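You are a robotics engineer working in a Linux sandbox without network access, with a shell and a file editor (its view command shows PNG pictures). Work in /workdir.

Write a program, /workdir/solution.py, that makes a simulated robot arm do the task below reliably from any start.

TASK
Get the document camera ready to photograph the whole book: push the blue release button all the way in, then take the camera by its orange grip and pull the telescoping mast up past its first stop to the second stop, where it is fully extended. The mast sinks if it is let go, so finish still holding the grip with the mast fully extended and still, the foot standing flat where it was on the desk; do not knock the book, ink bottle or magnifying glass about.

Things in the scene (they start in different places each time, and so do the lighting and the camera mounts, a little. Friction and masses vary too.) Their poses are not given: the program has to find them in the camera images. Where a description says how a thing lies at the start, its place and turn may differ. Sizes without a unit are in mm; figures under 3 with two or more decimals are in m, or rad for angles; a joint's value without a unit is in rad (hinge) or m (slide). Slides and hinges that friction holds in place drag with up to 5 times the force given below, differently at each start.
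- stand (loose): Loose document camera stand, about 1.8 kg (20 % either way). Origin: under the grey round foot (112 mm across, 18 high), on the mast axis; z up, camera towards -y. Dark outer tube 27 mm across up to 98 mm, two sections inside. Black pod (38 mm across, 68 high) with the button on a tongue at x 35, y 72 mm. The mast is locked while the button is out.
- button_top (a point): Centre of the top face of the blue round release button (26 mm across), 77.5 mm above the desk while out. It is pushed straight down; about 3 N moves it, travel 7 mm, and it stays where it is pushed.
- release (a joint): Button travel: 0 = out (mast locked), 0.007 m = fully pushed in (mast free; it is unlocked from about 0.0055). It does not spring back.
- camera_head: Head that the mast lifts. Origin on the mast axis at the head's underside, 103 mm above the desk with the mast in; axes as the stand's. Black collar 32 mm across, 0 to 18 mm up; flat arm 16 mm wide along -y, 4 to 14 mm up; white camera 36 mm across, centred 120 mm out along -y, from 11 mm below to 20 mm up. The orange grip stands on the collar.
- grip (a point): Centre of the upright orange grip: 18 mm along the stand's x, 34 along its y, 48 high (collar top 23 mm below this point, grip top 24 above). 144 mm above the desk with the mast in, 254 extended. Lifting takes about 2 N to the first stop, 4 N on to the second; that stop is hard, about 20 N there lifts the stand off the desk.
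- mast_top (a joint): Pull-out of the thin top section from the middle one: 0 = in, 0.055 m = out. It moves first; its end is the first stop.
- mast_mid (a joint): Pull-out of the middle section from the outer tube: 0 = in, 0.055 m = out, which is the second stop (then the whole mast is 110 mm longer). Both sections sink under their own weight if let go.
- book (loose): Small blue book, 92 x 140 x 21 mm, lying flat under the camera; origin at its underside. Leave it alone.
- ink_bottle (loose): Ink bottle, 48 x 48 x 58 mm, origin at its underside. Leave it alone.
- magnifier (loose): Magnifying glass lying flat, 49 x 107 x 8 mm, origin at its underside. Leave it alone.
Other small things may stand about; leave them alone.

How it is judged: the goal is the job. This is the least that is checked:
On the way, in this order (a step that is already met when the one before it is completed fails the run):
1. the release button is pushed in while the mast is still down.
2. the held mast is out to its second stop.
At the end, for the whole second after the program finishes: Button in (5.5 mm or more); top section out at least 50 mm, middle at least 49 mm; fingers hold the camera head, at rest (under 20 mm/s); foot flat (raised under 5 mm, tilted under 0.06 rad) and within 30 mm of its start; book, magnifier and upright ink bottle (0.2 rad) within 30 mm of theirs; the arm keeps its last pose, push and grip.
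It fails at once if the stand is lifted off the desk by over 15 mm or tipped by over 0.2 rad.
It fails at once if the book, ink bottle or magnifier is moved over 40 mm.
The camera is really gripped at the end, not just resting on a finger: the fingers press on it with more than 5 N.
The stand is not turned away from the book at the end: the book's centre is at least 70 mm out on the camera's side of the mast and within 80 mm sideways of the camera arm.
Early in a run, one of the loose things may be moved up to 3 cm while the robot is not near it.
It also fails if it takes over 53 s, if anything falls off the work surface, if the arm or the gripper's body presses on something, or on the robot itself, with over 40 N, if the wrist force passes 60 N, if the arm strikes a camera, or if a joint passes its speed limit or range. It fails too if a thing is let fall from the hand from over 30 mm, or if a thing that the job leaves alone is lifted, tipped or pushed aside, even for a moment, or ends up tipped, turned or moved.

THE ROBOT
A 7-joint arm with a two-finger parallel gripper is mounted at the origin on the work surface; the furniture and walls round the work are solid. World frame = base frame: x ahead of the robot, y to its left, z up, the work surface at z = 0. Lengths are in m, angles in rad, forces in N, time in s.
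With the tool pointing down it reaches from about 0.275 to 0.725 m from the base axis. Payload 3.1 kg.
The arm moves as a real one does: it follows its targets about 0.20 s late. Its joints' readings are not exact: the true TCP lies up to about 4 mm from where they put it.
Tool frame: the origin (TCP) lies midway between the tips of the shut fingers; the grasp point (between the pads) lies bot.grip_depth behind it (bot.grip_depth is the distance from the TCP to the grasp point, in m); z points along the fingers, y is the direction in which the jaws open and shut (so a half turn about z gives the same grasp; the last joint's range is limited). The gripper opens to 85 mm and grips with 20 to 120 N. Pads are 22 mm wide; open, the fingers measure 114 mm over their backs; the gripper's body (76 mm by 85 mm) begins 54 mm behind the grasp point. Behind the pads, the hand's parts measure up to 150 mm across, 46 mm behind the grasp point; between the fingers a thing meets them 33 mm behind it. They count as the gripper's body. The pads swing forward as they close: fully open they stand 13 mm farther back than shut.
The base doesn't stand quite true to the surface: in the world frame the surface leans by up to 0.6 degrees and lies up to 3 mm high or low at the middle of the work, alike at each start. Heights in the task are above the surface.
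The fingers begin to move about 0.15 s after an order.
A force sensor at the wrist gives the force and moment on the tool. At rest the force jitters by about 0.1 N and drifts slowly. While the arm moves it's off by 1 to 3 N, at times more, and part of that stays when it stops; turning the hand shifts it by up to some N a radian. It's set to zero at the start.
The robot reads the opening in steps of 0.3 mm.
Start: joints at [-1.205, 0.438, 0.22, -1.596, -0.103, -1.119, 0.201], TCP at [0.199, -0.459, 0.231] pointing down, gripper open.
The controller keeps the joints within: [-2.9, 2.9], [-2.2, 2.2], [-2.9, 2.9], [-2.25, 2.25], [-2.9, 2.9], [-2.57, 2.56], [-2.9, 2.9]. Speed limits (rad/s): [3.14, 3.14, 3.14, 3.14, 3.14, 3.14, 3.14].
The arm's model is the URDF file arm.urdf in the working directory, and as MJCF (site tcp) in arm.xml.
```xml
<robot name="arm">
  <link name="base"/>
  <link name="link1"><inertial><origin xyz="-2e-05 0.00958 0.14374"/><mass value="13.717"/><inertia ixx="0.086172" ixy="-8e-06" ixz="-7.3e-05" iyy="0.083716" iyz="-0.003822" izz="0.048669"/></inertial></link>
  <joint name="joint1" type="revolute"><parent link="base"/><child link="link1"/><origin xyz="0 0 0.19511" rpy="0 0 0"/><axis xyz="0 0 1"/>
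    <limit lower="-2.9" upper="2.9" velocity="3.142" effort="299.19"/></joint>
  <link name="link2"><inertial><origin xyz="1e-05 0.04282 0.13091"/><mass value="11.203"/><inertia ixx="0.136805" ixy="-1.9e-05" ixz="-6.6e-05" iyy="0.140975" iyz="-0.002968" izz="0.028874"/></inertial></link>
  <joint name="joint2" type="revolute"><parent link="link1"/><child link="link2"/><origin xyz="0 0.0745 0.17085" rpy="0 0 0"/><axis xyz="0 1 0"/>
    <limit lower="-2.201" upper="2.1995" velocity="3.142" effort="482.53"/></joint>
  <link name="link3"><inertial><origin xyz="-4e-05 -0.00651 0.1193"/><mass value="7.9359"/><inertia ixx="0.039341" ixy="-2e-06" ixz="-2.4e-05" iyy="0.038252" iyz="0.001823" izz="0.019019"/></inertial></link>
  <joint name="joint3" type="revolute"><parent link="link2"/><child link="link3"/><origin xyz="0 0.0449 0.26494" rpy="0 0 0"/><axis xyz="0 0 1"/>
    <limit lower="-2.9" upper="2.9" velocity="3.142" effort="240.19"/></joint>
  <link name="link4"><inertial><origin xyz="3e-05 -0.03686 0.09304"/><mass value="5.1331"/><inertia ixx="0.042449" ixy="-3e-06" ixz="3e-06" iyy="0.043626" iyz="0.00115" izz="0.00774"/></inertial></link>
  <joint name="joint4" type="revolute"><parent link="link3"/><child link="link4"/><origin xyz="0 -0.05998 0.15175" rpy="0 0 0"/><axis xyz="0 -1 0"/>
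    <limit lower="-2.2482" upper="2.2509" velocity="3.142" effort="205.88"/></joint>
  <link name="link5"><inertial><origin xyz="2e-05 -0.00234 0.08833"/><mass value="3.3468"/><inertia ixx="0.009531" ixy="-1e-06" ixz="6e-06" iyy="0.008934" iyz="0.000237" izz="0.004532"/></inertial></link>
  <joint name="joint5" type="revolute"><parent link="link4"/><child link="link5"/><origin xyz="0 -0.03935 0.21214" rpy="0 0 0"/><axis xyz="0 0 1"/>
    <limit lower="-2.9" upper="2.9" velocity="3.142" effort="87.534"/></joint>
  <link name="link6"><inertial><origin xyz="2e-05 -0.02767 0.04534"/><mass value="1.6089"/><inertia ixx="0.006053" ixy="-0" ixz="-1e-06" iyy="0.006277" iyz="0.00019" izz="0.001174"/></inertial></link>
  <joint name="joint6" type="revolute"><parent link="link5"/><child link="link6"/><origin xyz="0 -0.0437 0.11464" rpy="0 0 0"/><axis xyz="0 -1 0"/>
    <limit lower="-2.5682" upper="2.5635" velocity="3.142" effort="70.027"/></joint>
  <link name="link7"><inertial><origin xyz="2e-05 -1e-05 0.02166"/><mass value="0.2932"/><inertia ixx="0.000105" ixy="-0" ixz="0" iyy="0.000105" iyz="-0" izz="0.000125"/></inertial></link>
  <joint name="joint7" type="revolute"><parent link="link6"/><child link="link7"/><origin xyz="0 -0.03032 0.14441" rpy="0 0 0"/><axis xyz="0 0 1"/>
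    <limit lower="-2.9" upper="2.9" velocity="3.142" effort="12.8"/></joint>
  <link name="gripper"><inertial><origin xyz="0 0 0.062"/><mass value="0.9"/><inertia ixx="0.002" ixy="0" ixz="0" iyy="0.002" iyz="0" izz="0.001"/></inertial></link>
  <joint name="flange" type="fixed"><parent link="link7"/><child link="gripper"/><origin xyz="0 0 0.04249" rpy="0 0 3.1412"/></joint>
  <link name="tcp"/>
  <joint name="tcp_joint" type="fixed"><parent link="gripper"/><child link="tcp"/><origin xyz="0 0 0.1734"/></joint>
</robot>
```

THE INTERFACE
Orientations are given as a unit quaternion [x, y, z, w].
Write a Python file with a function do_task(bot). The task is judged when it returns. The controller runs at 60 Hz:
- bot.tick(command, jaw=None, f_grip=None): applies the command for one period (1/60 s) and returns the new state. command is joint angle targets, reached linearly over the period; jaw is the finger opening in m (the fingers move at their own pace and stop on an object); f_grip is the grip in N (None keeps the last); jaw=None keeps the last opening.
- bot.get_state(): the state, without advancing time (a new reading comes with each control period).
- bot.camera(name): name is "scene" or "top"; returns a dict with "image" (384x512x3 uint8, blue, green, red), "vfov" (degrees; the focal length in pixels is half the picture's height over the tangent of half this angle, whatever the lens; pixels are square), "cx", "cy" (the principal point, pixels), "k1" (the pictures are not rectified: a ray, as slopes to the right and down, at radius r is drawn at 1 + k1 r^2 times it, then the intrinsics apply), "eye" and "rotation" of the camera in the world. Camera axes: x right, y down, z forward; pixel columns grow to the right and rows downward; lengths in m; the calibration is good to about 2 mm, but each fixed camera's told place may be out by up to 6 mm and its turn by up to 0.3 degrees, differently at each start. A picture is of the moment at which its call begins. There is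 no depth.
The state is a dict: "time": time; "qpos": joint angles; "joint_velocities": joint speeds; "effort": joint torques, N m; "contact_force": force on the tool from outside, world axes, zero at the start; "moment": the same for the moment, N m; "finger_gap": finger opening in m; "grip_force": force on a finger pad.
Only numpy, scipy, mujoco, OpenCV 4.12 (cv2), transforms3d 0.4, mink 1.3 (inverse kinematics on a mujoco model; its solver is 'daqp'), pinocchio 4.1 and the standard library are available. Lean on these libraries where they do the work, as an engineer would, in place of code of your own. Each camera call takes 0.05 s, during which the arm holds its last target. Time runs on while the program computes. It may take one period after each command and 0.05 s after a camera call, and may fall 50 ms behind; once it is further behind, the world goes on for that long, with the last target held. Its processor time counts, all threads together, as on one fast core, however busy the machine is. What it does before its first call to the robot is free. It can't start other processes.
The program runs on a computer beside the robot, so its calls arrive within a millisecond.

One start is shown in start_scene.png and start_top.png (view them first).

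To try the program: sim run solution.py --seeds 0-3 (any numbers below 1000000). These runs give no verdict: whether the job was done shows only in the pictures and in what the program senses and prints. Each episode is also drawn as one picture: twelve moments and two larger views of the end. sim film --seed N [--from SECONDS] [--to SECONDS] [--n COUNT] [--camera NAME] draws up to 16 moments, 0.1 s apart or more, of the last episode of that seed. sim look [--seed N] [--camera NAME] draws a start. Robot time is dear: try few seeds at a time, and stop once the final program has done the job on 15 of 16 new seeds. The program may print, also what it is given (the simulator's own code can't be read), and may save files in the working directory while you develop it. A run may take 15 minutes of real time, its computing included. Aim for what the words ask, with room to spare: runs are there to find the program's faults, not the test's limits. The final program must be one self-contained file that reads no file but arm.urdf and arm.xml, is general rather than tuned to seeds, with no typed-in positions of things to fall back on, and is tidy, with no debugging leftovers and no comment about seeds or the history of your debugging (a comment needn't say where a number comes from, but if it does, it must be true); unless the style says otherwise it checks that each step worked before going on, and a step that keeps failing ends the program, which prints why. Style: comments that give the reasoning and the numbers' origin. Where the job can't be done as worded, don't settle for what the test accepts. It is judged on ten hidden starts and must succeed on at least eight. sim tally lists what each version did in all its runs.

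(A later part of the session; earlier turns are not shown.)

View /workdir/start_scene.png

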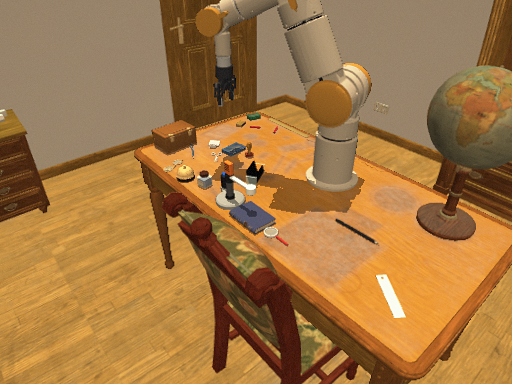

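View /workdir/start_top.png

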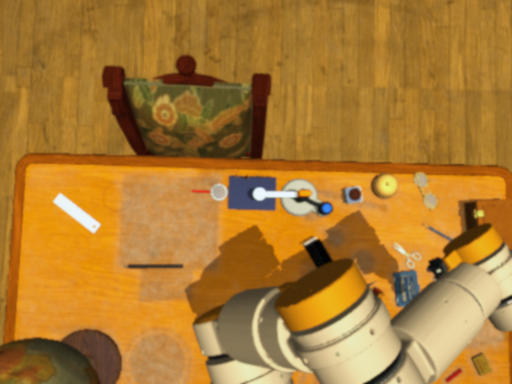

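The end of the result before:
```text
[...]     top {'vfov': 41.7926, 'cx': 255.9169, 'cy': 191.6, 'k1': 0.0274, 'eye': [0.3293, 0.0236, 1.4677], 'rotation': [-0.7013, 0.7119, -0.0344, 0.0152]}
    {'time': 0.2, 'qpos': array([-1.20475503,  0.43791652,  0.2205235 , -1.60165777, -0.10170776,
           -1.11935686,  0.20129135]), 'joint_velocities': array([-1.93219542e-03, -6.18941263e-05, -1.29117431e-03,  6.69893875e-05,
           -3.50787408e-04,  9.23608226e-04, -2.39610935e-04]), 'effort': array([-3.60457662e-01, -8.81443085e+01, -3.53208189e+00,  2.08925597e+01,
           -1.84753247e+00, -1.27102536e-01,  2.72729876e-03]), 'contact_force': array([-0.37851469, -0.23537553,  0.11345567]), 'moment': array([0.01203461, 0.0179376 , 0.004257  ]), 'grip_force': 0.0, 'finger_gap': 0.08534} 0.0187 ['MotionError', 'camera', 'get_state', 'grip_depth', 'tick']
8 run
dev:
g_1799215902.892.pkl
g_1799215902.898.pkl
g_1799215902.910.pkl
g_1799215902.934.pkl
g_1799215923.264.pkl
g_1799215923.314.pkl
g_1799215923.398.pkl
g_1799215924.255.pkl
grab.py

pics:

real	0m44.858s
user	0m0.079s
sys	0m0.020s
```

```bash
cd /workdir; cat > dev/mont.py <<'E'
import pickle,glob,cv2,numpy as np
ds=[pickle.load(open(f,'rb')) for f in sorted(glob.glob('dev/g_*.pkl'))]
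for n,b,s in (('scene',(150,120,330,260),2.6),('top',(170,120,410,280),2)):
    t=[cv2.resize(d[n][0]['image'][b[1]:b[3],b[0]:b[2]],None,fx=s,fy=s,interpolation=cv2.INTER_CUBIC) for d in ds]
    cv2.imwrite(f'/tmp/{n}.png',np.vstack([np.hstack(t[i:i+4]) for i in (0,4)]))
E
python dev/mont.py
```

View /tmp/scene.png

View /tmp/top.png

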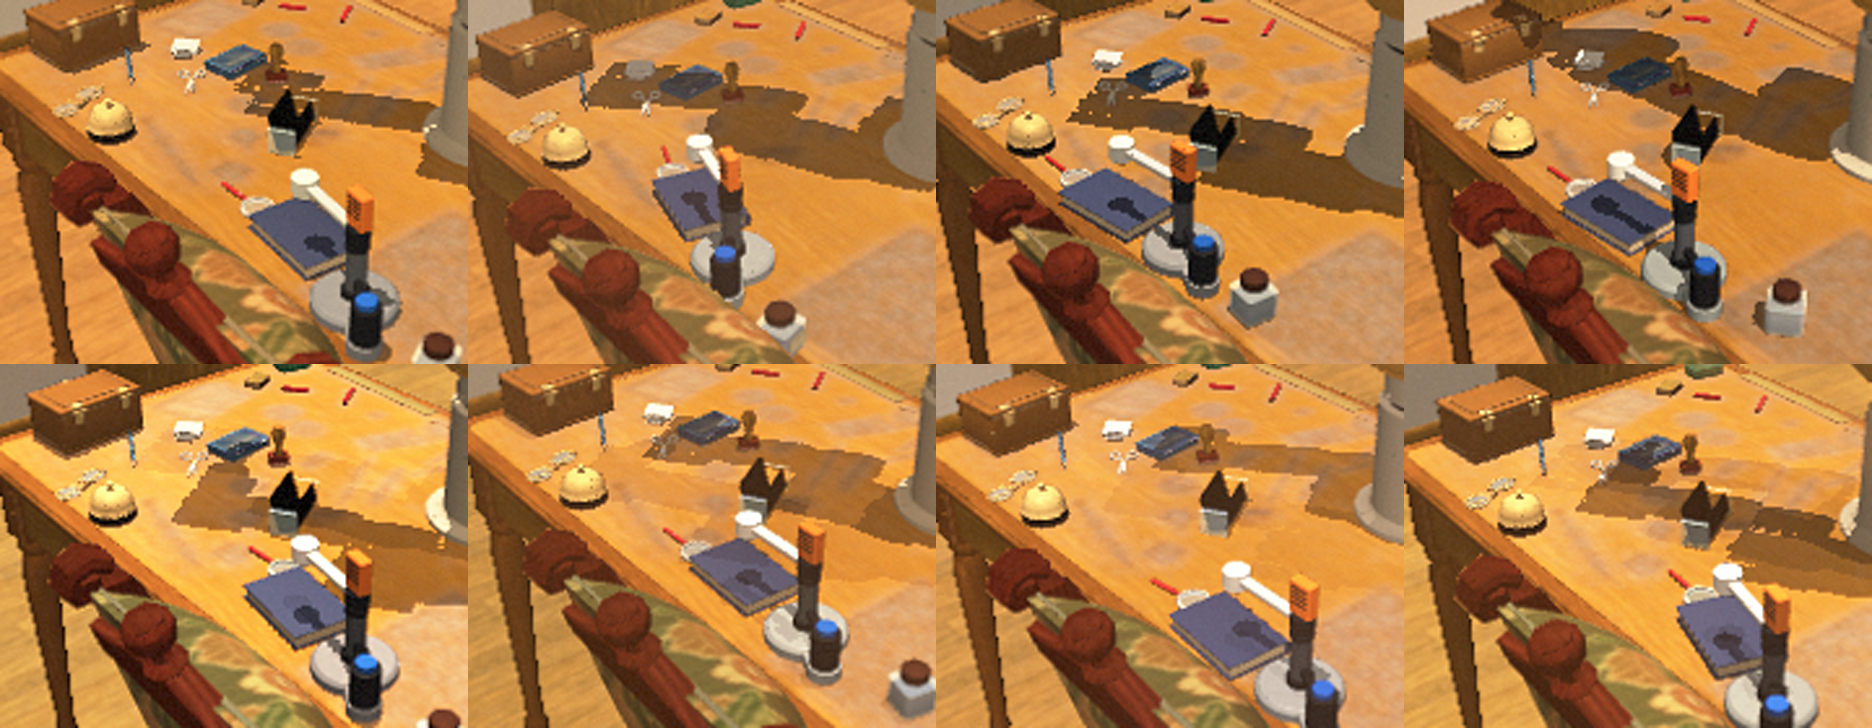

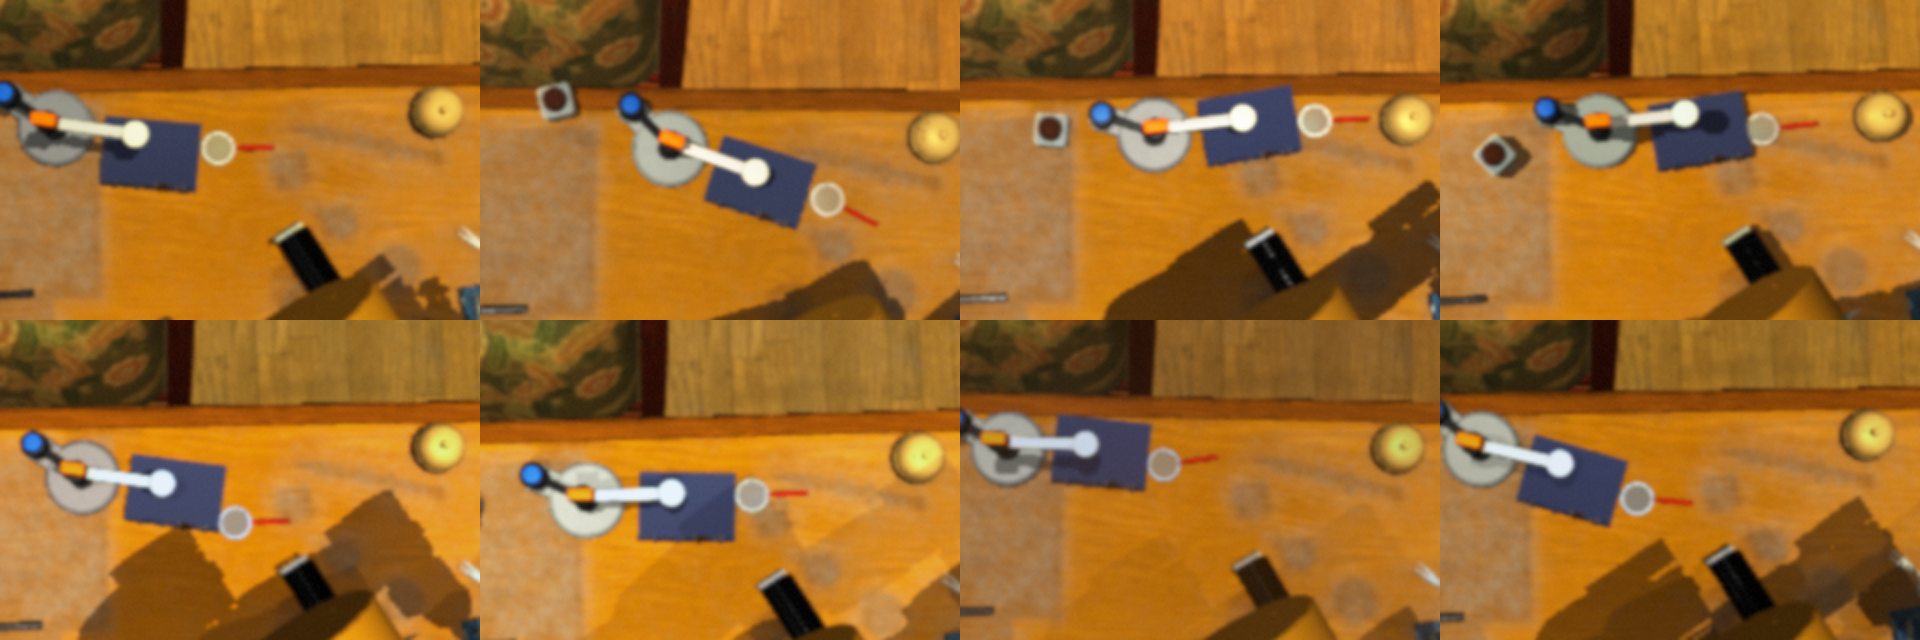

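```bash
cd /workdir; cat > dev/watch.py <<'E'
import pickle, time, numpy as np, cv2
def do_task(bot):
    q=bot.get_state()['qpos']
    d={'scene':[],'top':[],'t':[]}
    while bot.get_state()['time']<9:
        d['t'].append(bot.get_state()['time'])
        for n in('scene','top'): d[n].append(bot.camera(n))
        for _ in range(24): bot.tick(q)
    pickle.dump(d,open(f'/workdir/dev/w_{time.time():.3f}.pkl','wb'))
    ims=[cv2.GaussianBlur(c['image'][130:260,60:420].astype(np.float32),(0,0),1) for c in d['top']]
    print([(round(t,1),int((np.abs(a-b).max(2)>35).sum())) for t,a,b in zip(d['t'][1:],ims,ims[1:])])
E
sim run dev/watch.py --seeds 8-15; python - <<'E'
import pickle,glob,cv2,numpy as np
ds=[pickle.load(open(f,'rb')) for f in sorted(glob.glob('dev/w_*.pkl'))]
t=[np.vstack([d['top'][0]['image'][110:280,20:490],d['top'][-1]['image'][110:280,20:490],d['scene'][-1]['image'][120:300,20:490]]) for d in ds]
cv2.imwrite(f'/tmp/top.png',np.vstack([np.hstack(t[i:i+4]) for i in (0,4)]))
E
```

View /tmp/top.png

```text
seed 8: ran (10.3 s)
  peaks (forces smoothed over 0.04 s; joint_speed as a share of its limit): {'wrist_N': 0.23, 'joint_speed': 0.0}
  printed:
    [(0.5, 0), (1.0, 0), (1.5, 0), (2.0, 0), (2.5, 0), (3.0, 0), (3.5, 0), (4.0, 0), (4.5, 0), (5.0, 0), (5.5, 0), (6.0, 0), (6.5, 0), (7.0, 0), (7.5, 0), (8.0, 0), (8.5, 0)]
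seed 9: ran (10.35 s, 0.05 s of it while the program computed)
  peaks (forces smoothed over 0.04 s; joint_speed as a share of its limit): {'wrist_N': 0.23, 'joint_speed': 0.0}
  printed:
    [(0.5, 0), (1.0, 0), (1.5, 0), (2.0, 0), (2.5, 0), (3.0, 0), (3.5, 0), (4.0, 0), (4.5, 0), (5.0, 0), (5.5, 0), (6.0, 0), (6.5, 0), (7.0, 0), (7.5, 0), (8.0, 0), (8.5, 0)]
seed 10: ran (10.3 s)
  peaks (forces smoothed over 0.04 s; joint_speed as a share of its limit): {'wrist_N': 0.23, 'joint_speed': 0.0}
  printed:
    [(0.5, 0), (1.0, 0), (1.5, 0), (2.0, 0), (2.5, 0), (3.0, 0), (3.5, 0), (4.0, 0), (4.5, 0), (5.0, 0), (5.5, 0), (6.0, 0), (6.5, 0), (7.0, 0), (7.5, 0), (8.0, 0), (8.5, 0)]
seed 11: ran (10.3 s)
  peaks (forces smoothed over 0.04 s; joint_speed as a share of its limit): {'wrist_N': 0.23, 'joint_speed': 0.0}
  printed:
    [(0.5, 0), (1.0, 0), (1.5, 0), (2.0, 0), (2.5, 0), (3.0, 0), (3.5, 0), (4.0, 0), (4.5, 0), (5.0, 0), (5.5, 0), (6.0, 0), (6.5, 0), (7.0, 0), (7.5, 0), (8.0, 0), (8.5, 0)]
seed 12: ran (10.35 s, 0.05 s of it while the program computed)
  peaks (forces smoothed over 0.04 s; joint_speed as a share of its limit): {'wrist_N': 0.23, 'joint_speed': 0.0}
  printed:
    [(0.5, 0), (1.0, 0), (1.5, 0), (2.0, 0), (2.5, 0), (3.0, 0), (3.5, 0), (4.0, 0), (4.5, 0), (5.0, 0), (5.5, 0), (6.0, 0), (6.5, 0), (7.0, 0), (7.5, 0), (8.0, 0), (8.5, 0)]
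seed 13: ran (10.3 s)
  peaks (forces smoothed over 0.04 s; joint_speed as a share of its limit): {'wrist_N': 0.23, 'joint_speed': 0.0}
  printed:
    [(0.5, 0), (1.0, 0), (1.5, 0), (2.0, 0), (2.5, 0), (3.0, 0), (3.5, 0), (4.0, 0), (4.5, 0), (5.0, 0), (5.5, 0), (6.0, 0), (6.5, 0), (7.0, 0), (7.5, 0), (8.0, 0), (8.5, 0)]
seed 14: ran (10.35 s, 0.05 s of it while the program computed)
  peaks (forces smoothed over 0.04 s; joint_speed as a share of its limit): {'wrist_N': 0.23, 'joint_speed': 0.0}
  printed:
    [(0.5, 0), (1.0, 0), (1.5, 0), (2.0, 0), (2.5, 0), (3.0, 0), (3.5, 0), (4.0, 0), (4.5, 0), (5.0, 0), (5.5, 0), (6.0, 0), (6.5, 0), (7.0, 0), (7.5, 0), (8.0, 0), (8.5, 0)]
seed 15: ran (10.3 s)
  peaks (forces smoothed over 0.04 s; joint_speed as a share of its limit): {'wrist_N': 0.23, 'joint_speed': 0.0}
  printed:
    [(0.5, 0), (1.0, 0), (1.5, 0), (2.0, 0), (2.5, 0), (3.0, 0), (3.5, 0), (4.0, 0), (4.5, 0), (5.0, 0), (5.5, 0), (6.0, 0), (6.5, 0), (7.0, 0), (7.5, 0), (8.0, 0), (8.5, 0)]
seed 8 drawn, picture: /workdir/pics/film_16_8.png
seed 9 drawn, picture: /workdir/pics/film_16_9.png
seed 10 drawn, picture: /workdir/pics/film_16_10.png
seed 11 drawn, picture: /workdir/pics/film_16_11.png
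seed 12 drawn, picture: /workdir/pics/film_16_12.png
seed 13 drawn, picture: /workdir/pics/film_16_13.png
seed 14 drawn, picture: /workdir/pics/film_16_14.png
seed 15 drawn, picture: /workdir/pics/film_16_15.png
8 run
```

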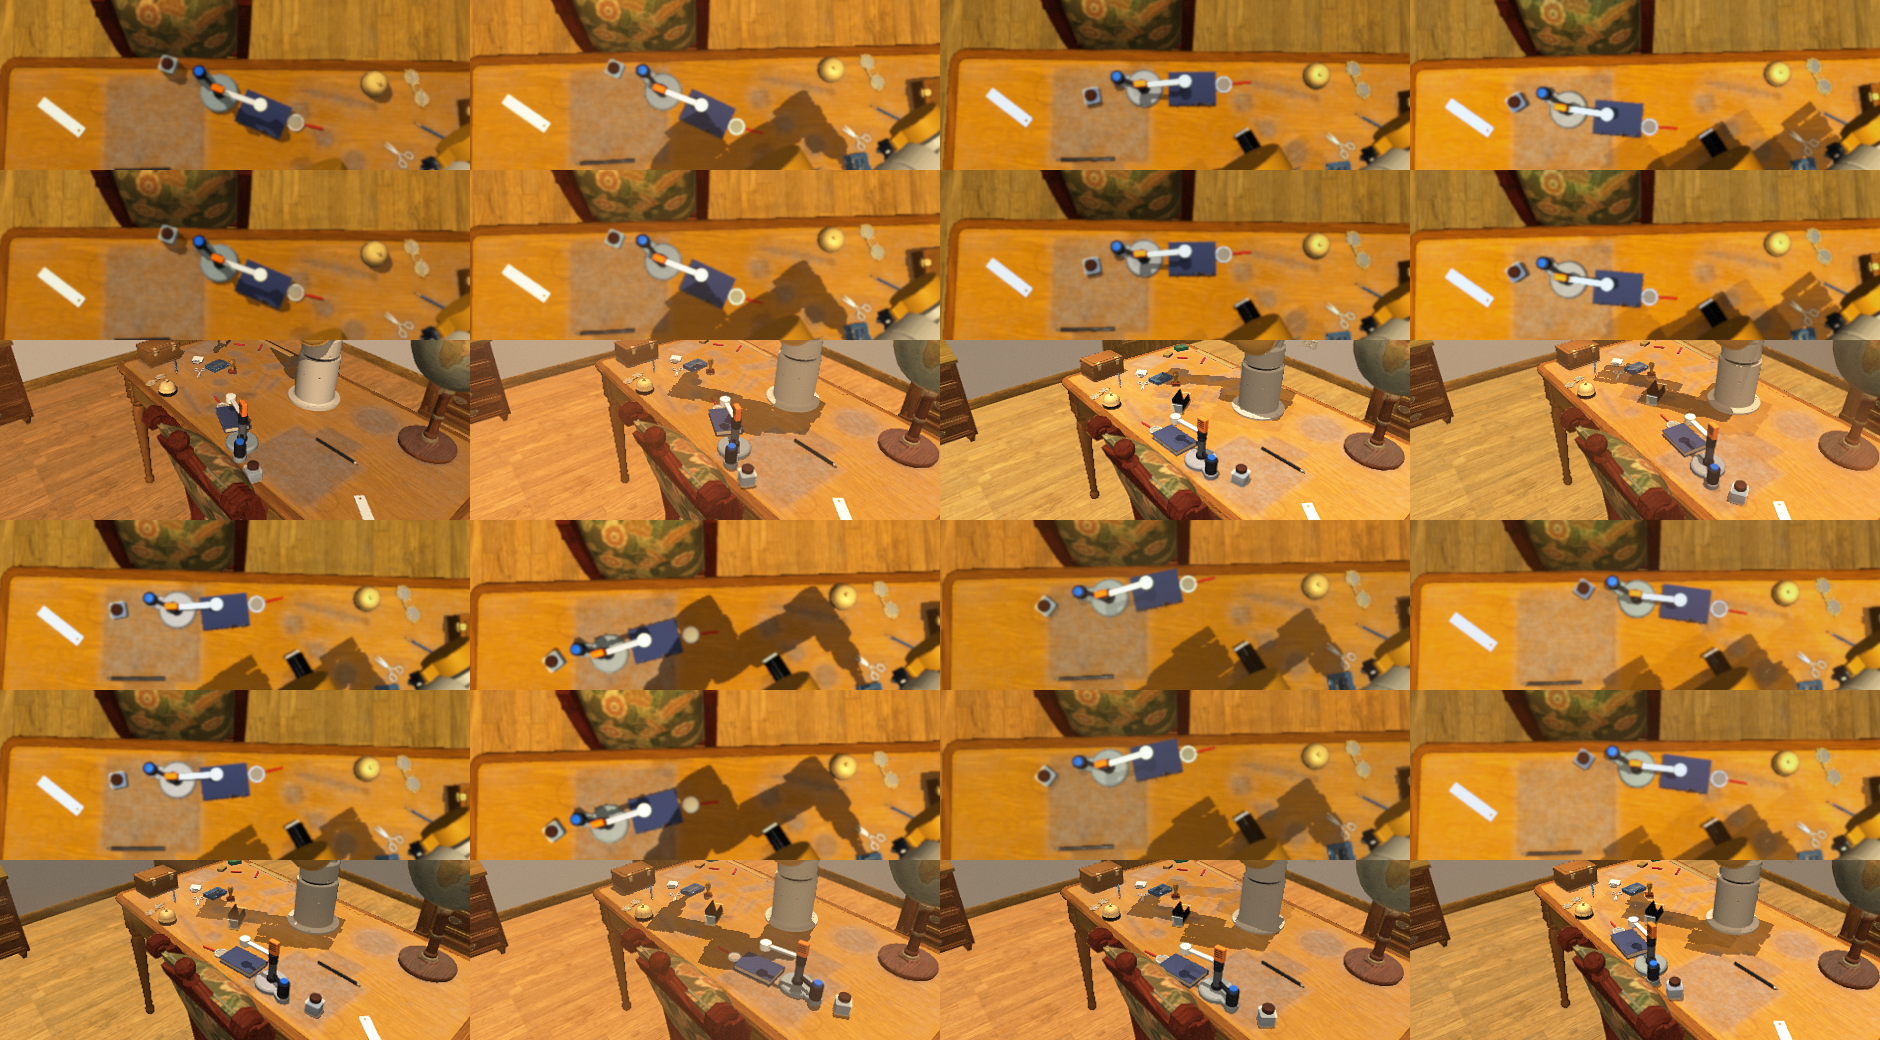

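```bash
cd /workdir; cat > dev/vis.py <<'E'
import cv2
import mujoco
import numpy as np
from scipy.ndimage import map_coordinates
from scipy.optimize import minimize
from scipy.spatial.transform import Rotation

BUTTON = np.array([0.035, 0.072, 0.0775])
BLUE, ORANGE, WHITE, GREY, DARK = range(5)
STAND_PARTS = [
    (GREY, "cylinder", (0.056, 0.009), (0, 0, 0.009)),
    (DARK, "cylinder", (0.0135, 0.0425), (0, 0, 0.0605)),
    (DARK, "cylinder", (0.016, 0.009), (0, 0, 0.112)),
    (DARK, "cylinder", (0.019, 0.025), (0.035, 0.072, 0.043)),
    (BLUE, "cylinder", (0.013, 0.00475), (0.035, 0.072, 0.07275)),
    (WHITE, "box", (0.008, 0.05, 0.005), (0, -0.06, 0.112)),
    (WHITE, "cylinder", (0.018, 0.0155), (0, -0.12, 0.1075)),
    (ORANGE, "box", (0.009, 0.017, 0.0235), (0, 0, 0.1445)),
]
def turn(yaw):
    return Rotation.from_euler("z", yaw).as_matrix()
def on_stand(pose, points):
    return np.asarray(points) @ turn(pose[2]).T + [pose[0], pose[1], 0.0]
def ramp(v, lo, hi):
    return np.clip((v-lo)/(hi-lo),0,1)

class View:
    def __init__(self, shot):
        self.eye = np.asarray(shot["eye"], float)
        self.axes = Rotation.from_quat(shot["rotation"]).as_matrix()
        self.focal = shot["image"].shape[0] / 2 / np.tan(np.radians(shot["vfov"]) / 2)
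        self.centre = np.array([shot["cx"], shot["cy"]])
        self.k1 = shot["k1"]
        b, g, r = cv2.split(shot["image"].astype(np.float32) + 1)
        hi, lo = np.maximum(np.maximum(b,g),r), np.minimum(np.minimum(b,g),r)
        pale = ramp(lo/hi, 0.45, 0.75)
        self.evidence = np.array([
            ramp((b-r)/(b+r+60), 0.15, 0.45)*ramp(b,70,140),
            ramp((r-b)/(r+b+30), 0.3, 0.6)*ramp(r,70,140),
            pale*ramp(lo,100,180),
            pale*ramp(lo,50,110),
            1-ramp(hi,60,130)])
    def project(self, points):
        p = (points - self.eye) @ self.axes
        s = p[..., :2] / p[..., 2:]
        return self.centre + self.focal * s * (1 + self.k1 * (s**2).sum(-1, keepdims=True))
    def rays(self, pixels):
        d = (np.asarray(pixels,float) - self.centre) / self.focal
        s = d
        for _ in range(5):
            s = d / (1 + self.k1 * (s**2).sum(-1, keepdims=True))
        r = np.concatenate([s, np.ones_like(s[..., :1])], -1) @ self.axes.T
        return r / np.linalg.norm(r, axis=-1, keepdims=True)

class Finder:
    def __init__(self):
        geoms = "".join(f'<geom type="{k}" size="{" ".join(map(str,s))}" pos="{" ".join(map(str,p))}"/>' for _,k,s,p in STAND_PARTS)
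        self.model = mujoco.MjModel.from_xml_string(f"<mujoco><worldbody>{geoms}</worldbody></mujoco>")
        self.data = mujoco.MjData(self.model)
        mujoco.mj_forward(self.model, self.data)
        self.colours = np.array([p[0] for p in STAND_PARTS])
    def visible(self, view, pose, step=0.7):
        box = [[x,y,z] for x in(-.06,.06) for y in (-.14,.095) for z in (0,.17)]
        px = view.project(on_stand(pose, box))
        (u0,v0),(u1,v1) = px.min(0), px.max(0)
        pix = np.mgrid[u0:u1:step, v0:v1:step].reshape(2,-1).T
        R = turn(pose[2])
        rays = np.ascontiguousarray(view.rays(pix) @ R)
        eye = (view.eye - [pose[0],pose[1],0]) @ R
        geom = np.empty(len(rays), np.int32); dist = np.empty(len(rays))
        mujoco.mj_multiRay(self.model, self.data, eye, rays.ravel(), None, 1, -1, geom, dist, None, len(rays), 10.0)
        hit = geom >= 0
        return eye + rays[hit]*dist[hit,None], self.colours[geom[hit]]
    def match(self, view, pose, points, colours):
        u, v = view.project(on_stand(pose, points)).T
        return map_coordinates(view.evidence, [colours, v, u], order=1)
    def score(self, view, pose, points, colours):
        w = 1/np.sqrt(np.bincount(colours)[colours])
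        return self.match(view,pose,points,colours) @ w / w.sum()
    def refine(self, view, pose):
        for _ in range(2):
            seen = self.visible(view, pose)
            simplex = pose + np.vstack([np.zeros(3), np.diag([.003,.003,.03])])
            res = minimize(lambda p: -self.score(view,p,*seen), pose, method="Nelder-Mead", options=dict(initial_simplex=simplex, xatol=2e-4, fatol=1e-3))
            pose = res.x
        return pose, -res.fun
    def search(self, view):
        n,_,stats,cent = cv2.connectedComponentsWithStats((view.evidence[BLUE]>0.5).astype(np.uint8))
        c=[]
        for i in 1+np.argsort(-stats[1:,4])[:4]:
            ray = view.rays(cent[i]); b = view.eye + ray*(BUTTON[2]-view.eye[2])/ray[2]
            for yaw in np.arange(0,2*np.pi,0.1):
                pose = np.append((b - turn(yaw)@BUTTON)[:2], yaw)
                c.append((self.score(view,pose,*self.visible(view,pose,2.0)),pose))
        return self.refine(view, max(c,key=lambda a:a[0])[1])
    def near(self, view, pose, reach):
        seen=self.visible(view,pose,1.5)
        g=np.arange(-reach,reach+1e-6,0.004)
        best=max((pose+[x,y,0] for x in g for y in g), key=lambda p:self.score(view,p,*seen))
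        return self.refine(view,best)
E
cat > dev/tv.py <<'E'
import sys,pickle,glob,time; sys.path.insert(0,'dev')
from vis import *
print(mujoco.__version__)
ds=[pickle.load(open(f,'rb')) for f in sorted(glob.glob('dev/g_*.pkl'))+sorted(glob.glob('dev/w_*.pkl'))]
F=Finder(); tiles=[]
cols=np.array([(255,0,0),(0,0,255),(255,0,255),(0,255,0),(255,255,0)])
def draw(shot,v,p):
    c=v.project(on_stand(p,[0,-.02,.07])).astype(int); S=5;H=46
    im=cv2.resize(shot['image'][c[1]-H:c[1]+H,c[0]-H:c[0]+H],None,fx=S,fy=S,interpolation=cv2.INTER_CUBIC)
    pts,cl=F.visible(v,p,0.15); uv=np.round((v.project(on_stand(p,pts))-(c-H)+.5)*S-.5).astype(int)
    for k in range(5):
        m=np.zeros(im.shape[:2],np.uint8); q=uv[cl==k]; q=q[(q>=0).all(1)&(q<2*H*S).all(1)]; m[q[:,1],q[:,0]]=1
        cv2.drawContours(im,cv2.findContours(m,cv2.RETR_LIST,cv2.CHAIN_APPROX_NONE)[0],-1,cols[k].tolist(),1)
    return im
for d in ds:
    t=time.process_time(); vt=View(d['top'][0]); p,s=F.search(vt); t1=time.process_time()
    vs=View(d['scene'][0]); p2,s2=F.near(vs,p,0.024); t2=time.process_time()
    pb,_=F.refine(View(d['top'][1]),p)
    print(p.round(4),round(s,2),((p2-p)*1000).round(1),round(s2,2),'rep',((pb-p)*1e3).round(1),round(t1-t,2),round(t2-t1,2))
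    tiles.append(np.vstack([draw(d['top'][0],vt,p),draw(d['scene'][0],vs,p2)]))
cv2.imwrite('/tmp/a.png',np.hstack([tiles[i] for i in (0,3,8,13)]))
E
python dev/tv.py
```

```text
3.10.0
[0.4474 0.1729 6.1286] 0.8 [10.5 -5.1 -2.9] 0.79 rep [ 0.2  0.2 -0. ] 0.33 0.3
[ 4.4950e-01 -4.1000e-03  5.9411e+00] 0.87 [-15.6  -3.6  -0.3] 0.74 rep [ 0.  -0.   0.1] 0.39 0.16
[ 0.4482 -0.0239  0.1153] 0.82 [ -0.1   1.5 -12.7] 0.73 rep [0. 0. 0.] 0.42 0.14
[0.4604 0.0273 0.0953] 0.79 [ -1.1  10.7 -14.8] 0.75 rep [ 0.  -0.1 -0.1] 0.34 0.22
[0.4284 0.139  6.1277] 0.84 [-0.3 -8.1 -6.1] 0.78 rep [ 0.   0.1 -0.1] 0.37 0.17
[0.4108 0.0952 0.0048] 0.85 [ -2.8 -11.8  -3. ] 0.72 rep [ 0.1 -0.1  0.9] 0.34 0.24
[ 0.453   0.1844 -0.0079] 0.81 [ 0.7 -2.4 -6.9] 0.78 rep [0.  0.1 0. ] 0.38 0.2
[0.4555 0.1737 6.0374] 0.86 [-8.   0.8 -3.5] 0.77 rep [ 0.1  0.1 -0.1] 0.42 0.21
[0.4254 0.0591 5.9585] 0.8 [ 0.5 -5.7 -8.5] 0.82 rep [0.  0.  0.3] 0.46 0.23
[0.4122 0.116  5.8941] 0.83 [ -3.2   1.6 -10.7] 0.71 rep [ 0.   0.1 -0.1] 0.4 0.19
[0.4287 0.1202 0.1055] 0.83 [-10.2   1.7 -17.9] 0.8 rep [-0.   0.   1.4] 0.37 0.14
[0.3743 0.226  6.1026] 0.84 [ 3.9  0.5 -1.6] 0.7 rep [ 0.  -0.   0.1] 0.32 0.16
[0.4168 0.1772 0.0969] 0.86 [ -2.7  -4.6 -12. ] 0.76 rep [-0.  -0.1  0.1] 0.42 0.22
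[0.3156 0.2973 0.2761] 0.83 [  4.5  -2.1 -21.3] 0.63 rep [-0.   0.   0.1] 0.47 0.24
[0.4467 0.2132 0.2658] 0.85 [-10.6  -1.7 -20.6] 0.78 rep [-0.  -0.   1.8] 0.4 0.21
[0.4512 0.0444 6.1701] 0.81 [ -1.3   1.  -18.5] 0.78 rep [-0.  -0.  -0.3] 0.43 0.19
```

View /tmp/a.png

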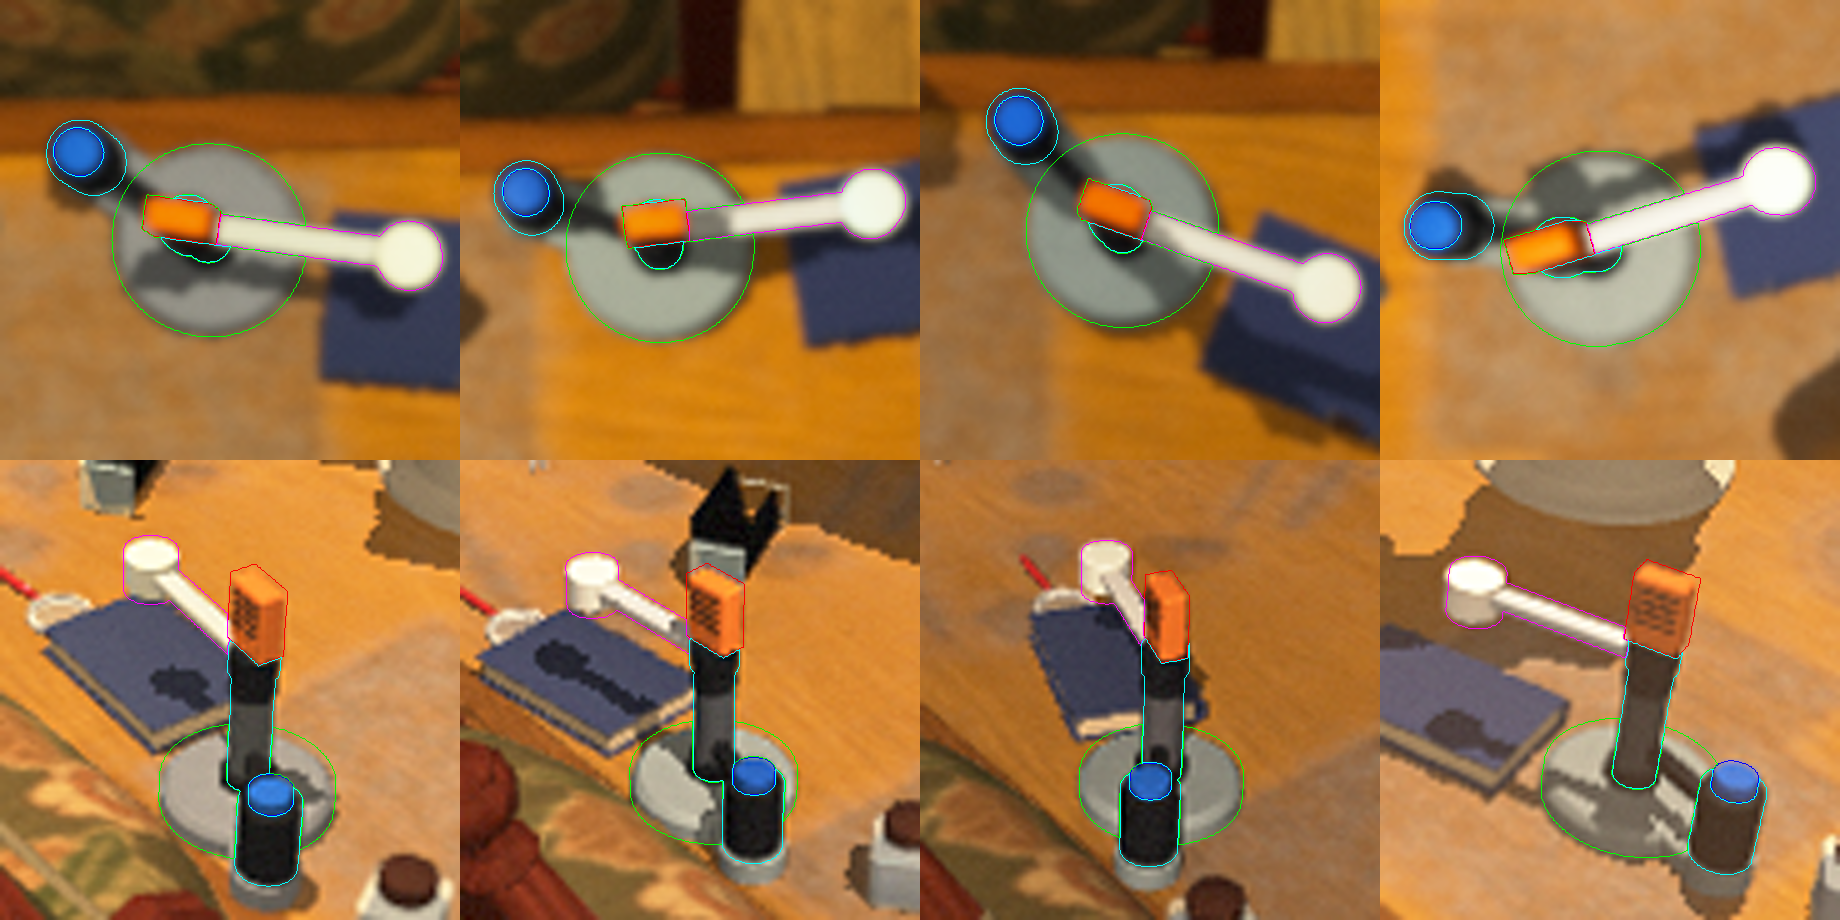

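```bash
cd /workdir; cat > solution.py <<'E'
"""Unlock the document camera's mast and hold it fully extended.

The fixed cameras place the stand to within about a centimetre. That is enough for the 26 mm
button, but shutting the fingers that far off centre would tip the stand, so the rest is done
by touch: the button gives the desk's height, the fingers feel for the middle of the grip, and
the wrist force tells when the mast is at its second stop.

Units are m, rad, N and s. A stand pose is (x, y, yaw) in the world.
"""
from pathlib import Path

import cv2
import mink
import mujoco
import numpy as np
from scipy.ndimage import map_coordinates
from scipy.optimize import minimize
from scipy.spatial.transform import Rotation

DT = 1 / 60
UP = np.array([0.0, 0.0, 1.0])
TRIES = 3

# The stand in its own frame, from the task's description.
BUTTON = np.array([0.035, 0.072, 0.0775])
BUTTON_TRAVEL = 0.007
GRIP = np.array([0.0, 0.0, 0.144])
GRIP_WIDTH = 0.018
MAST_TRAVEL = 0.110
BLUE, ORANGE, WHITE, GREY, DARK = range(5)
STAND_PARTS = [  # colour, shape, half sizes, centre
    (GREY, "cylinder", "0.056 0.009", "0 0 0.009"),  # foot
    (DARK, "cylinder", "0.0135 0.0425", "0 0 0.0605"),  # mast
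    (DARK, "cylinder", "0.016 0.009", "0 0 0.112"),  # collar
    (DARK, "cylinder", "0.019 0.025", "0.035 0.072 0.043"),  # pod
    (BLUE, "cylinder", "0.013 0.00475", "0.035 0.072 0.07275"),  # button
    (WHITE, "box", "0.008 0.05 0.005", "0 -0.06 0.112"),  # flat arm
    (WHITE, "cylinder", "0.018 0.0155", "0 -0.12 0.1075"),  # camera
    (ORANGE, "box", "0.009 0.017 0.0235", "0 0 0.1445"),  # grip
]
STAND_BOX = [(x, y, z) for x in (-0.06, 0.06) for y in (-0.14, 0.095) for z in (0.0, 0.17)]

# Fingertips this high clear the 168 mm stand and do not hide it from the scene camera.
HOVER_Z = 0.24


class StepFailed(Exception):
    """A step did not have the effect it should; the message says what was sensed."""


def turn(yaw):
    return Rotation.from_euler("z", yaw).as_matrix()


def on_stand(pose, points):
    """World position of points given in the stand's frame."""
    return np.asarray(points) @ turn(pose[2]).T + [pose[0], pose[1], 0.0]


def ramp(value, low, high):
    return np.clip((value - low) / (high - low), 0.0, 1.0)


# ---------------------------------------------------------------------------------- seeing


class View:
    """One picture: its geometry, and how much each pixel looks like each of the five colours."""

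    def __init__(self, shot):
        self.eye = np.asarray(shot["eye"], float)
        self.axes = Rotation.from_quat(shot["rotation"]).as_matrix()
        self.focal = shot["image"].shape[0] / 2 / np.tan(np.radians(shot["vfov"]) / 2)
        self.centre = np.array([shot["cx"], shot["cy"]])
        self.k1 = shot["k1"]

        # Soft limits on channel ratios, so that dim light or a shadow only weakens the evidence.
        image = shot["image"].astype(np.float32) + 1
        b, g, r = cv2.split(image)
        high, low = np.maximum.reduce([b, g, r]), np.minimum.reduce([b, g, r])
        pale = ramp(low / high, 0.45, 0.75)
        self.evidence = np.array([
            ramp((b - r) / (b + r + 60), 0.15, 0.45) * ramp(b, 70, 140),
            ramp((r - b) / (r + b + 30), 0.3, 0.6) * ramp(r, 70, 140),
            pale * ramp(low, 100, 180),
            pale * ramp(low, 50, 110),
            1 - ramp(high, 60, 130),
        ])

    def distortion(self, slopes):
        return 1 + self.k1 * (slopes**2).sum(-1, keepdims=True)

    def project(self, points):
        local = (points - self.eye) @ self.axes
        slopes = local[..., :2] / local[..., 2:]
        return self.centre + self.focal * slopes * self.distortion(slopes)

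    def rays(self, pixels):
        slopes = drawn = (pixels - self.centre) / self.focal
        for _ in range(5):
            slopes = drawn / self.distortion(slopes)
        rays = np.concatenate([slopes, np.ones_like(slopes[..., :1])], -1) @ self.axes.T
        return rays / np.linalg.norm(rays, axis=-1, keepdims=True)


class StandFinder:
    """Fits the stand's known shape and colours to the pictures."""

    MIN_MATCH = 0.5
    MOVED = 0.006

    def __init__(self):
        geoms = "".join(f'<geom type="{shape}" size="{size}" pos="{centre}"/>'
                        for _, shape, size, centre in STAND_PARTS)
        self.model = mujoco.MjModel.from_xml_string(
            f"<mujoco><worldbody>{geoms}</worldbody></mujoco>")
        self.data = mujoco.MjData(self.model)
        mujoco.mj_forward(self.model, self.data)
        self.colours = np.array([part[0] for part in STAND_PARTS])
        self.pose = None  # best estimate
        self.scene_pose = None  # the same pose as the scene camera alone sees it

    def surface(self, view, pose, spacing):
        """Points of the stand that the camera would see, `spacing` pixels apart, with colours."""
        corners = view.project(on_stand(pose, STAND_BOX))
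        (u0, v0), (u1, v1) = corners.min(0), corners.max(0)
        pixels = np.mgrid[u0:u1:spacing, v0:v1:spacing].reshape(2, -1).T
        rays = view.rays(pixels) @ turn(pose[2])
        eye = (view.eye - [pose[0], pose[1], 0.0]) @ turn(pose[2])
        part, distance = np.empty(len(rays), np.int32), np.empty(len(rays))
        mujoco.mj_multiRay(self.model, self.data, eye, rays.ravel(), None, 1, -1,
                           part, distance, None, len(rays), 10.0)
        hit = part >= 0
        return eye + rays[hit] * distance[hit, None], self.colours[part[hit]]

    @staticmethod
    def match(view, pose, points, colours):
        """From 0 to 1, how well the picture has the right colours at the surface points."""
        u, v = view.project(on_stand(pose, points)).T
        evidence = map_coordinates(view.evidence, [colours, v, u], order=1)
        # Weighted so that the large foot does not drown out the small button.
        return np.average(evidence, weights=np.bincount(colours)[colours] ** -0.5)

    def refine(self, view, pose):
        for _ in range(2):  # the second pass updates which points are visible
            surface = self.surface(view, pose, 0.7)
            simplex = pose + np.vstack([np.zeros(3), np.diag([0.003, 0.003, 0.03])])
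            fit = minimize(lambda p: -self.match(view, p, *surface), pose, method="Nelder-Mead",
                           options={"initial_simplex": simplex, "xatol": 2e-4, "fatol": 1e-3})
            pose = fit.x
        if -fit.fun < self.MIN_MATCH:
            raise StepFailed(f"nothing looks like the stand (best match {-fit.fun:.2f})")
        return pose

    def fit_anywhere(self, view):
        """Try each of the largest blue spots as the button, with the stand turned every way."""
        _, _, stats, centres = cv2.connectedComponentsWithStats(
            (view.evidence[BLUE] > 0.5).astype(np.uint8))
        poses = []
        for spot in 1 + np.argsort(-stats[1:, cv2.CC_STAT_AREA])[:4]:
            ray = view.rays(centres[spot])
            button = view.eye + ray * (BUTTON[2] - view.eye[2]) / ray[2]
            poses += [np.append((button - turn(yaw) @ BUTTON)[:2], yaw)
                      for yaw in np.arange(-np.pi, np.pi, 0.1)]
        if not poses:
            raise StepFailed("no blue button in the top picture")
        best = max(poses, key=lambda p: self.match(view, p, *self.surface(view, p, 2.0)))
        return self.refine(view, best)

    def fit_near(self, view, pose):
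        """Search 36 mm around a pose: more than the stand may be moved or the cameras differ."""
        surface = self.surface(view, pose, 1.5)
        shifts = np.linspace(-0.036, 0.036, 19)
        poses = [pose + [dx, dy, 0.0] for dx in shifts for dy in shifts]
        return self.refine(view, max(poses, key=lambda p: self.match(view, p, *surface)))

    def locate(self, bot):
        """Find the stand with both cameras; the arm must be out of the top camera's way."""
        top_shot, scene_shot = bot.camera("top"), bot.camera("scene")
        top, scene = View(top_shot), View(scene_shot)
        top_pose = self.fit_anywhere(top)
        self.scene_pose = self.fit_near(scene, top_pose)

        # The cameras' mounting errors are independent and act across the line of sight, so the
        # best place is the one nearest to both lines. The top camera sees the yaw squarely.
        weights = []
        for view in (top, scene):
            sight = on_stand(top_pose, GRIP) - view.eye
            weights.append((np.eye(3) - np.outer(sight, sight) / (sight @ sight))[:2, :2])
        place = np.linalg.solve(sum(weights),
                                weights[0] @ top_pose[:2] + weights[1] @ self.scene_pose[:2])
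        self.pose = np.append(place, top_pose[2])

    def has_moved(self, bot):
        """Look again with the scene camera, which sees under the arm, and follow any move.

        Only the change between two of its pictures is used, so its mounting error cancels.
        """
        seen = self.fit_near(View(bot.camera("scene")), self.scene_pose)
        change = seen - self.scene_pose
        if np.linalg.norm(change * [1, 1, 0.1]) < self.MOVED:  # yaw counts at a 0.1 m lever
            return False
        self.pose, self.scene_pose = self.pose + change, seen
        return True


# ---------------------------------------------------------------------------------- moving


class Arm:
    """Moves the downward-pointing hand. `yaw` is the heading of the tool's x axis."""

    def __init__(self):
        model = mujoco.MjModel.from_xml_path(str(Path(__file__).with_name("arm.xml")))
        self.command = mink.Configuration(model)
        self.reading = mink.Configuration(model)
        self.hand_task = mink.FrameTask("tcp", "site", position_cost=1.0, orientation_cost=0.5)
        self.limits = [mink.ConfigurationLimit(model)]

    def connect(self, bot):
        self.bot = bot
        self.state = bot.get_state()
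        self.command.update(self.state["qpos"])
        hand = self.command.get_transform_frame_to_world("tcp", "site")
        x_axis = hand.rotation().as_matrix()[:, 0]
        self.target, self.yaw = hand.translation(), np.arctan2(x_axis[1], x_axis[0])
        self.jaw, self.squeeze = self.state["finger_gap"], 20.0
        self.force_zero = np.zeros(3)

    @property
    def position(self):
        self.reading.update(self.state["qpos"])
        return self.reading.get_transform_frame_to_world("tcp", "site").translation()

    @property
    def force(self):
        return self.state["contact_force"] - self.force_zero

    def step(self, target, yaw=None):
        """Command the TCP to a place for one control period."""
        self.target = np.array(target)
        self.yaw = self.yaw if yaw is None else yaw
        down = mink.SO3.from_rpy_radians(np.pi, 0.0, self.yaw)
        self.hand_task.set_target(mink.SE3.from_rotation_and_translation(down, self.target))
        for _ in range(2):
            velocity = mink.solve_ik(self.command, [self.hand_task], DT, "daqp", damping=1e-5,
                                     limits=self.limits)
            self.command.integrate_inplace(velocity, DT)
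        self.state = self.bot.tick(self.command.q, jaw=self.jaw, f_grip=self.squeeze)

    def hold(self, seconds):
        """Keep the target for a while and return the mean force."""
        forces = []
        for _ in range(round(seconds / DT)):
            self.step(self.target)
            forces.append(self.force)
        return np.mean(forces, axis=0)

    def zero_force(self):
        """Every move leaves an offset in the force sensor, so zero it at rest before touching."""
        self.force_zero = self.force_zero + self.hold(0.2)

    def grasp_yaw(self, yaw):
        """Of the two equal hand turns, the one that leaves the last joint nearer its middle."""
        # With the hand pointing down, the last joint turns against the yaw.
        middle = self.yaw + self.command.q[6]
        return middle + (yaw - middle + np.pi / 2) % np.pi - np.pi / 2

    def move(self, target, yaw=None, speed=0.15, max_force=None):
        """Go smoothly to a place, on an arc about the base, and wait for the arm to catch up."""
        yaw = self.yaw if yaw is None else yaw
        start, end = (np.array([np.hypot(p[0], p[1]), np.arctan2(p[1], p[0]), p[2], heading])
                      for p, heading in ((self.target, self.yaw), (target, yaw)))
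        duration = max(np.linalg.norm(target - self.target) / speed, abs(yaw - self.yaw), 0.4)
        for t in np.arange(DT, duration + 0.45, DT):
            s = min(t / duration, 1.0)
            radius, bearing, z, heading = start + (end - start) * s**3 * (10 - 15 * s + 6 * s**2)
            self.step([radius * np.cos(bearing), radius * np.sin(bearing), z], heading)
            if max_force is not None and np.linalg.norm(self.force) > max_force:
                met = np.linalg.norm(self.force)
                self.target = self.position
                raise StepFailed(f"met {met:.0f} N of resistance at {self.target.round(3)}")

    def rise(self):
        self.move(np.append(self.target[:2], HOVER_Z))


# --------------------------------------------------------------------------------- the job


def hover_over(arm, finder, point, heading):
    """Hover above a point of the stand, and make sure that the stand is still there."""
    for _ in range(TRIES):
        place = on_stand(finder.pose, point)
        arm.move(np.append(place[:2], HOVER_Z), arm.grasp_yaw(finder.pose[2] + heading), 0.3)
        if not finder.has_moved(arm.bot):
            arm.zero_force()
            return place
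    raise StepFailed("the stand keeps moving")


def push_button(arm, finder):
    arm.jaw = 0.0
    button = hover_over(arm, finder, BUTTON, np.arctan2(BUTTON[1], BUTTON[0]))
    arm.move(button + 0.012 * UP, speed=0.1, max_force=8.0)
    arm.zero_force()
    while arm.force[2] < 1.5:
        if arm.target[2] < button[2] - 0.02:
            raise StepFailed("no button")
        arm.step(arm.target - 0.006 * DT * UP)
    touch = arm.position[2]
    while arm.force[2] < 20:
        if arm.target[2] < touch - 0.015:
            raise StepFailed("no stop")
        arm.step(arm.target - 0.003 * DT * UP)
    arm.hold(0.5)
    while arm.force[2] > 1.5:
        arm.step(arm.target + 0.003 * DT * UP)
    bottom = arm.position[2]
    print("button", touch, bottom, touch - bottom)
    arm.rise()
    return bottom - (BUTTON[2] - BUTTON_TRAVEL)


def take_grip(arm, finder, desk_z):
    arm.jaw = 0.06
    grip = hover_over(arm, finder, GRIP, np.pi / 2)
    arm.move(grip + (desk_z + 0.003 - arm.bot.grip_depth) * UP, speed=0.08, max_force=6.0)
    across = turn(finder.pose[2])[:, 0]
    arm.jaw = 0.048
    for _ in range(4):
        arm.hold(0.3)
        arm.zero_force()
        while abs(arm.force @ across) < 0.8 and arm.jaw > GRIP_WIDTH - 0.003:
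            arm.jaw -= 0.010 * DT
            arm.step(arm.target)
        gap = arm.state["finger_gap"]
        offset = -np.sign(arm.force @ across) * (gap - GRIP_WIDTH) / 2
        print("touch", arm.state["time"], gap, offset, arm.force)
        if abs(offset) < 0.0007:
            break
        arm.jaw = gap + 0.002
        arm.move(arm.target - offset * across)
        arm.jaw = GRIP_WIDTH + 0.006
    arm.jaw, arm.squeeze = 0.0, 40.0
    arm.hold(0.8)
    print("grip", arm.state["finger_gap"], arm.state["grip_force"], arm.force)


def extend_mast(arm):
    start = arm.position[2]
    arm.move(arm.target + (MAST_TRAVEL - 0.006) * UP, speed=0.035, max_force=12.0)
    print("lift", arm.force)
    arm.zero_force()
    while arm.force[2] > -4 and arm.target[2] < start + MAST_TRAVEL + 0.006:
        arm.step(arm.target + 0.002 * DT * UP)
    print("stop", arm.position[2] - start, arm.hold(1.0), arm.position[2] - start, arm.force)


def do_task(bot):
    arm, finder = Arm(), StandFinder()
    arm.connect(bot)
    finder.locate(bot)
    desk_z = push_button(arm, finder)
    take_grip(arm, finder, desk_z)
    extend_mast(arm)
E
cat > dev/logged.py <<'E'
import sys,pickle,time,numpy as np
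sys.path.insert(0,'/workdir')
import solution as S
class B:
    def __init__(s,b): s.b=b; s.grip_depth=b.grip_depth; s.log=[]; s.shots=[]
    def get_state(s): return s.b.get_state()
    def camera(s,n):
        c=s.b.camera(n); s.shots.append((n,c)); return c
    def tick(s,q,jaw=None,f_grip=None):
        st=s.b.tick(q,jaw=jaw,f_grip=f_grip); s.log.append((np.array(q),jaw,st)); return st
def do_task(bot):
    b=B(bot)
    o=S.StandFinder.refine
    def r(self,v,p):
        q=o(self,v,p); print('fit',q.round(4),round(self.match(v,q,*self.surface(v,q,1.)),2)); return q
    S.StandFinder.refine=r
    try: S.do_task(b)
    finally:
        b.camera('scene')
        pickle.dump((b.log,b.shots),open(f'/workdir/dev/r_{time.time():.3f}.pkl','wb'))
E
cat > dev/plot.py <<'E'
import sys,pickle,glob,numpy as np,mujoco,cv2
m=mujoco.MjModel.from_xml_path('arm.xml');d=mujoco.MjData(m)
def fk(q):
    d.qpos[:]=q;mujoco.mj_kinematics(m,d);return d.site_xpos[0].copy()
def load(f):
    log,sh=pickle.load(open(f,'rb'))
    g=lambda k:np.array([s[k] for _,_,s in log])
    return dict(t=g('time'),c=np.array([fk(q) for q,_,_ in log]),p=np.array([fk(q) for q in g('qpos')]),F=g('contact_force'),M=g('moment'),gap=g('finger_gap'),gf=g('grip_force'),jaw=np.array([j for _,j,_ in log]),q=g('qpos'),shots=sh)
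if __name__=='__main__':
    L=load(sorted(glob.glob('dev/r_*.pkl'))[int(sys.argv[1])]); a,b,n=float(sys.argv[2]),float(sys.argv[3]),int(sys.argv[4])
    np.set_printoptions(suppress=True,precision=2,linewidth=200)
    for i in np.where((L['t']>a)&(L['t']<b))[0][::n]:
        print(f"{L['t'][i]:.2f}",L['c'][i]*1e3,(L['p'][i]-L['c'][i])*1e3,L['F'][i],f"{L['jaw'][i]*1e3:.1f} {L['gap'][i]*1e3:.1f} {L['gf'][i]:.1f}")
E
python - <<'E'
# kinematic dry run of the arm motion, no robot time
import sys; sys.path.insert(0,'.')
import solution as S, numpy as np, time
class B:
    q=np.array([-1.205,0.438,0.22,-1.6017,-0.103,-1.119,0.201]); v=0
    def get_state(s): return dict(qpos=s.q,finger_gap=.085,contact_force=np.zeros(3))
    def tick(s,q,**k): s.v=max(s.v,abs(q-s.q).max()*60); s.q=q.copy(); return s.get_state()
for pose in ([.45,0,0],[.31,.3,.28],[.45,-.1,3.1],[.3,-.1,2.8],[.45,.2,-.4],[.3,0,1.57]):
    a=S.Arm(); b=B(); a.connect(b); t=time.process_time()
    p=S.on_stand(pose,S.BUTTON); a.move(np.append(p[:2],.24),a.grasp_yaw(pose[2]+1.118),.3); q1=b.q; a.move(p); q2=b.q; e=np.linalg.norm(a.position-p)
    a.rise(); p=S.on_stand(pose,S.GRIP); a.move(np.append(p[:2],.24),a.grasp_yaw(pose[2]+1.57),.3)
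    print(q1.round(2),q2.round(2),b.q.round(2),round(b.v,2),round(e,5),round(time.process_time()-t,2))
E
```

```text
[ 0.06  0.39  0.28 -1.64 -0.12 -1.13  2.39] [ 0.11  0.64  0.21 -1.81 -0.19 -0.7   2.45] [-0.49  0.2   0.77 -1.94 -0.16 -1.06 -1.22] 2.05 0.0 0.36
[ 0.63  0.37  0.48 -1.69 -0.18 -1.13  2.9 ] [ 0.81  0.65  0.23 -1.8  -0.21 -0.72  2.9 ] [ 0.28  0.16  0.76 -1.99 -0.13 -1.04 -0.75] 1.87 0.0 0.37
[-0.38  0.33  0.15 -1.74 -0.05 -1.08  1.85] [-0.35  0.6   0.1  -1.92 -0.1  -0.62  1.89] [-0.31  0.33  0.27 -1.73 -0.1  -1.09  1.61] 2.6 0.0 0.21
[-0.46  0.01  0.07 -2.15 -0.   -0.98  1.98] [-0.22  0.52 -0.21 -2.25  0.27 -0.4   1.71] [ 0.07  0.17 -0.24 -1.99  0.05 -0.99  1.72] 2.78 0.0 0.22
[ 0.64  0.72 -0.18 -1.14  0.12 -1.29  2.9 ] [ 0.65  0.91 -0.17 -1.32  0.17 -0.93  2.86] [ 0.21  0.36  0.43 -1.69 -0.17 -1.13 -0.48] 2.1 0.0 0.37
[ 0.48 -0.1  -0.08 -2.25 -0.01 -0.99  0.86] [ 0.73  0.63 -0.53 -2.25  0.76 -0.45  0.03] [ 0.8   0.41 -0.77 -1.87  0.33 -1.   -0.12] 3.14 0.0 0.21
```

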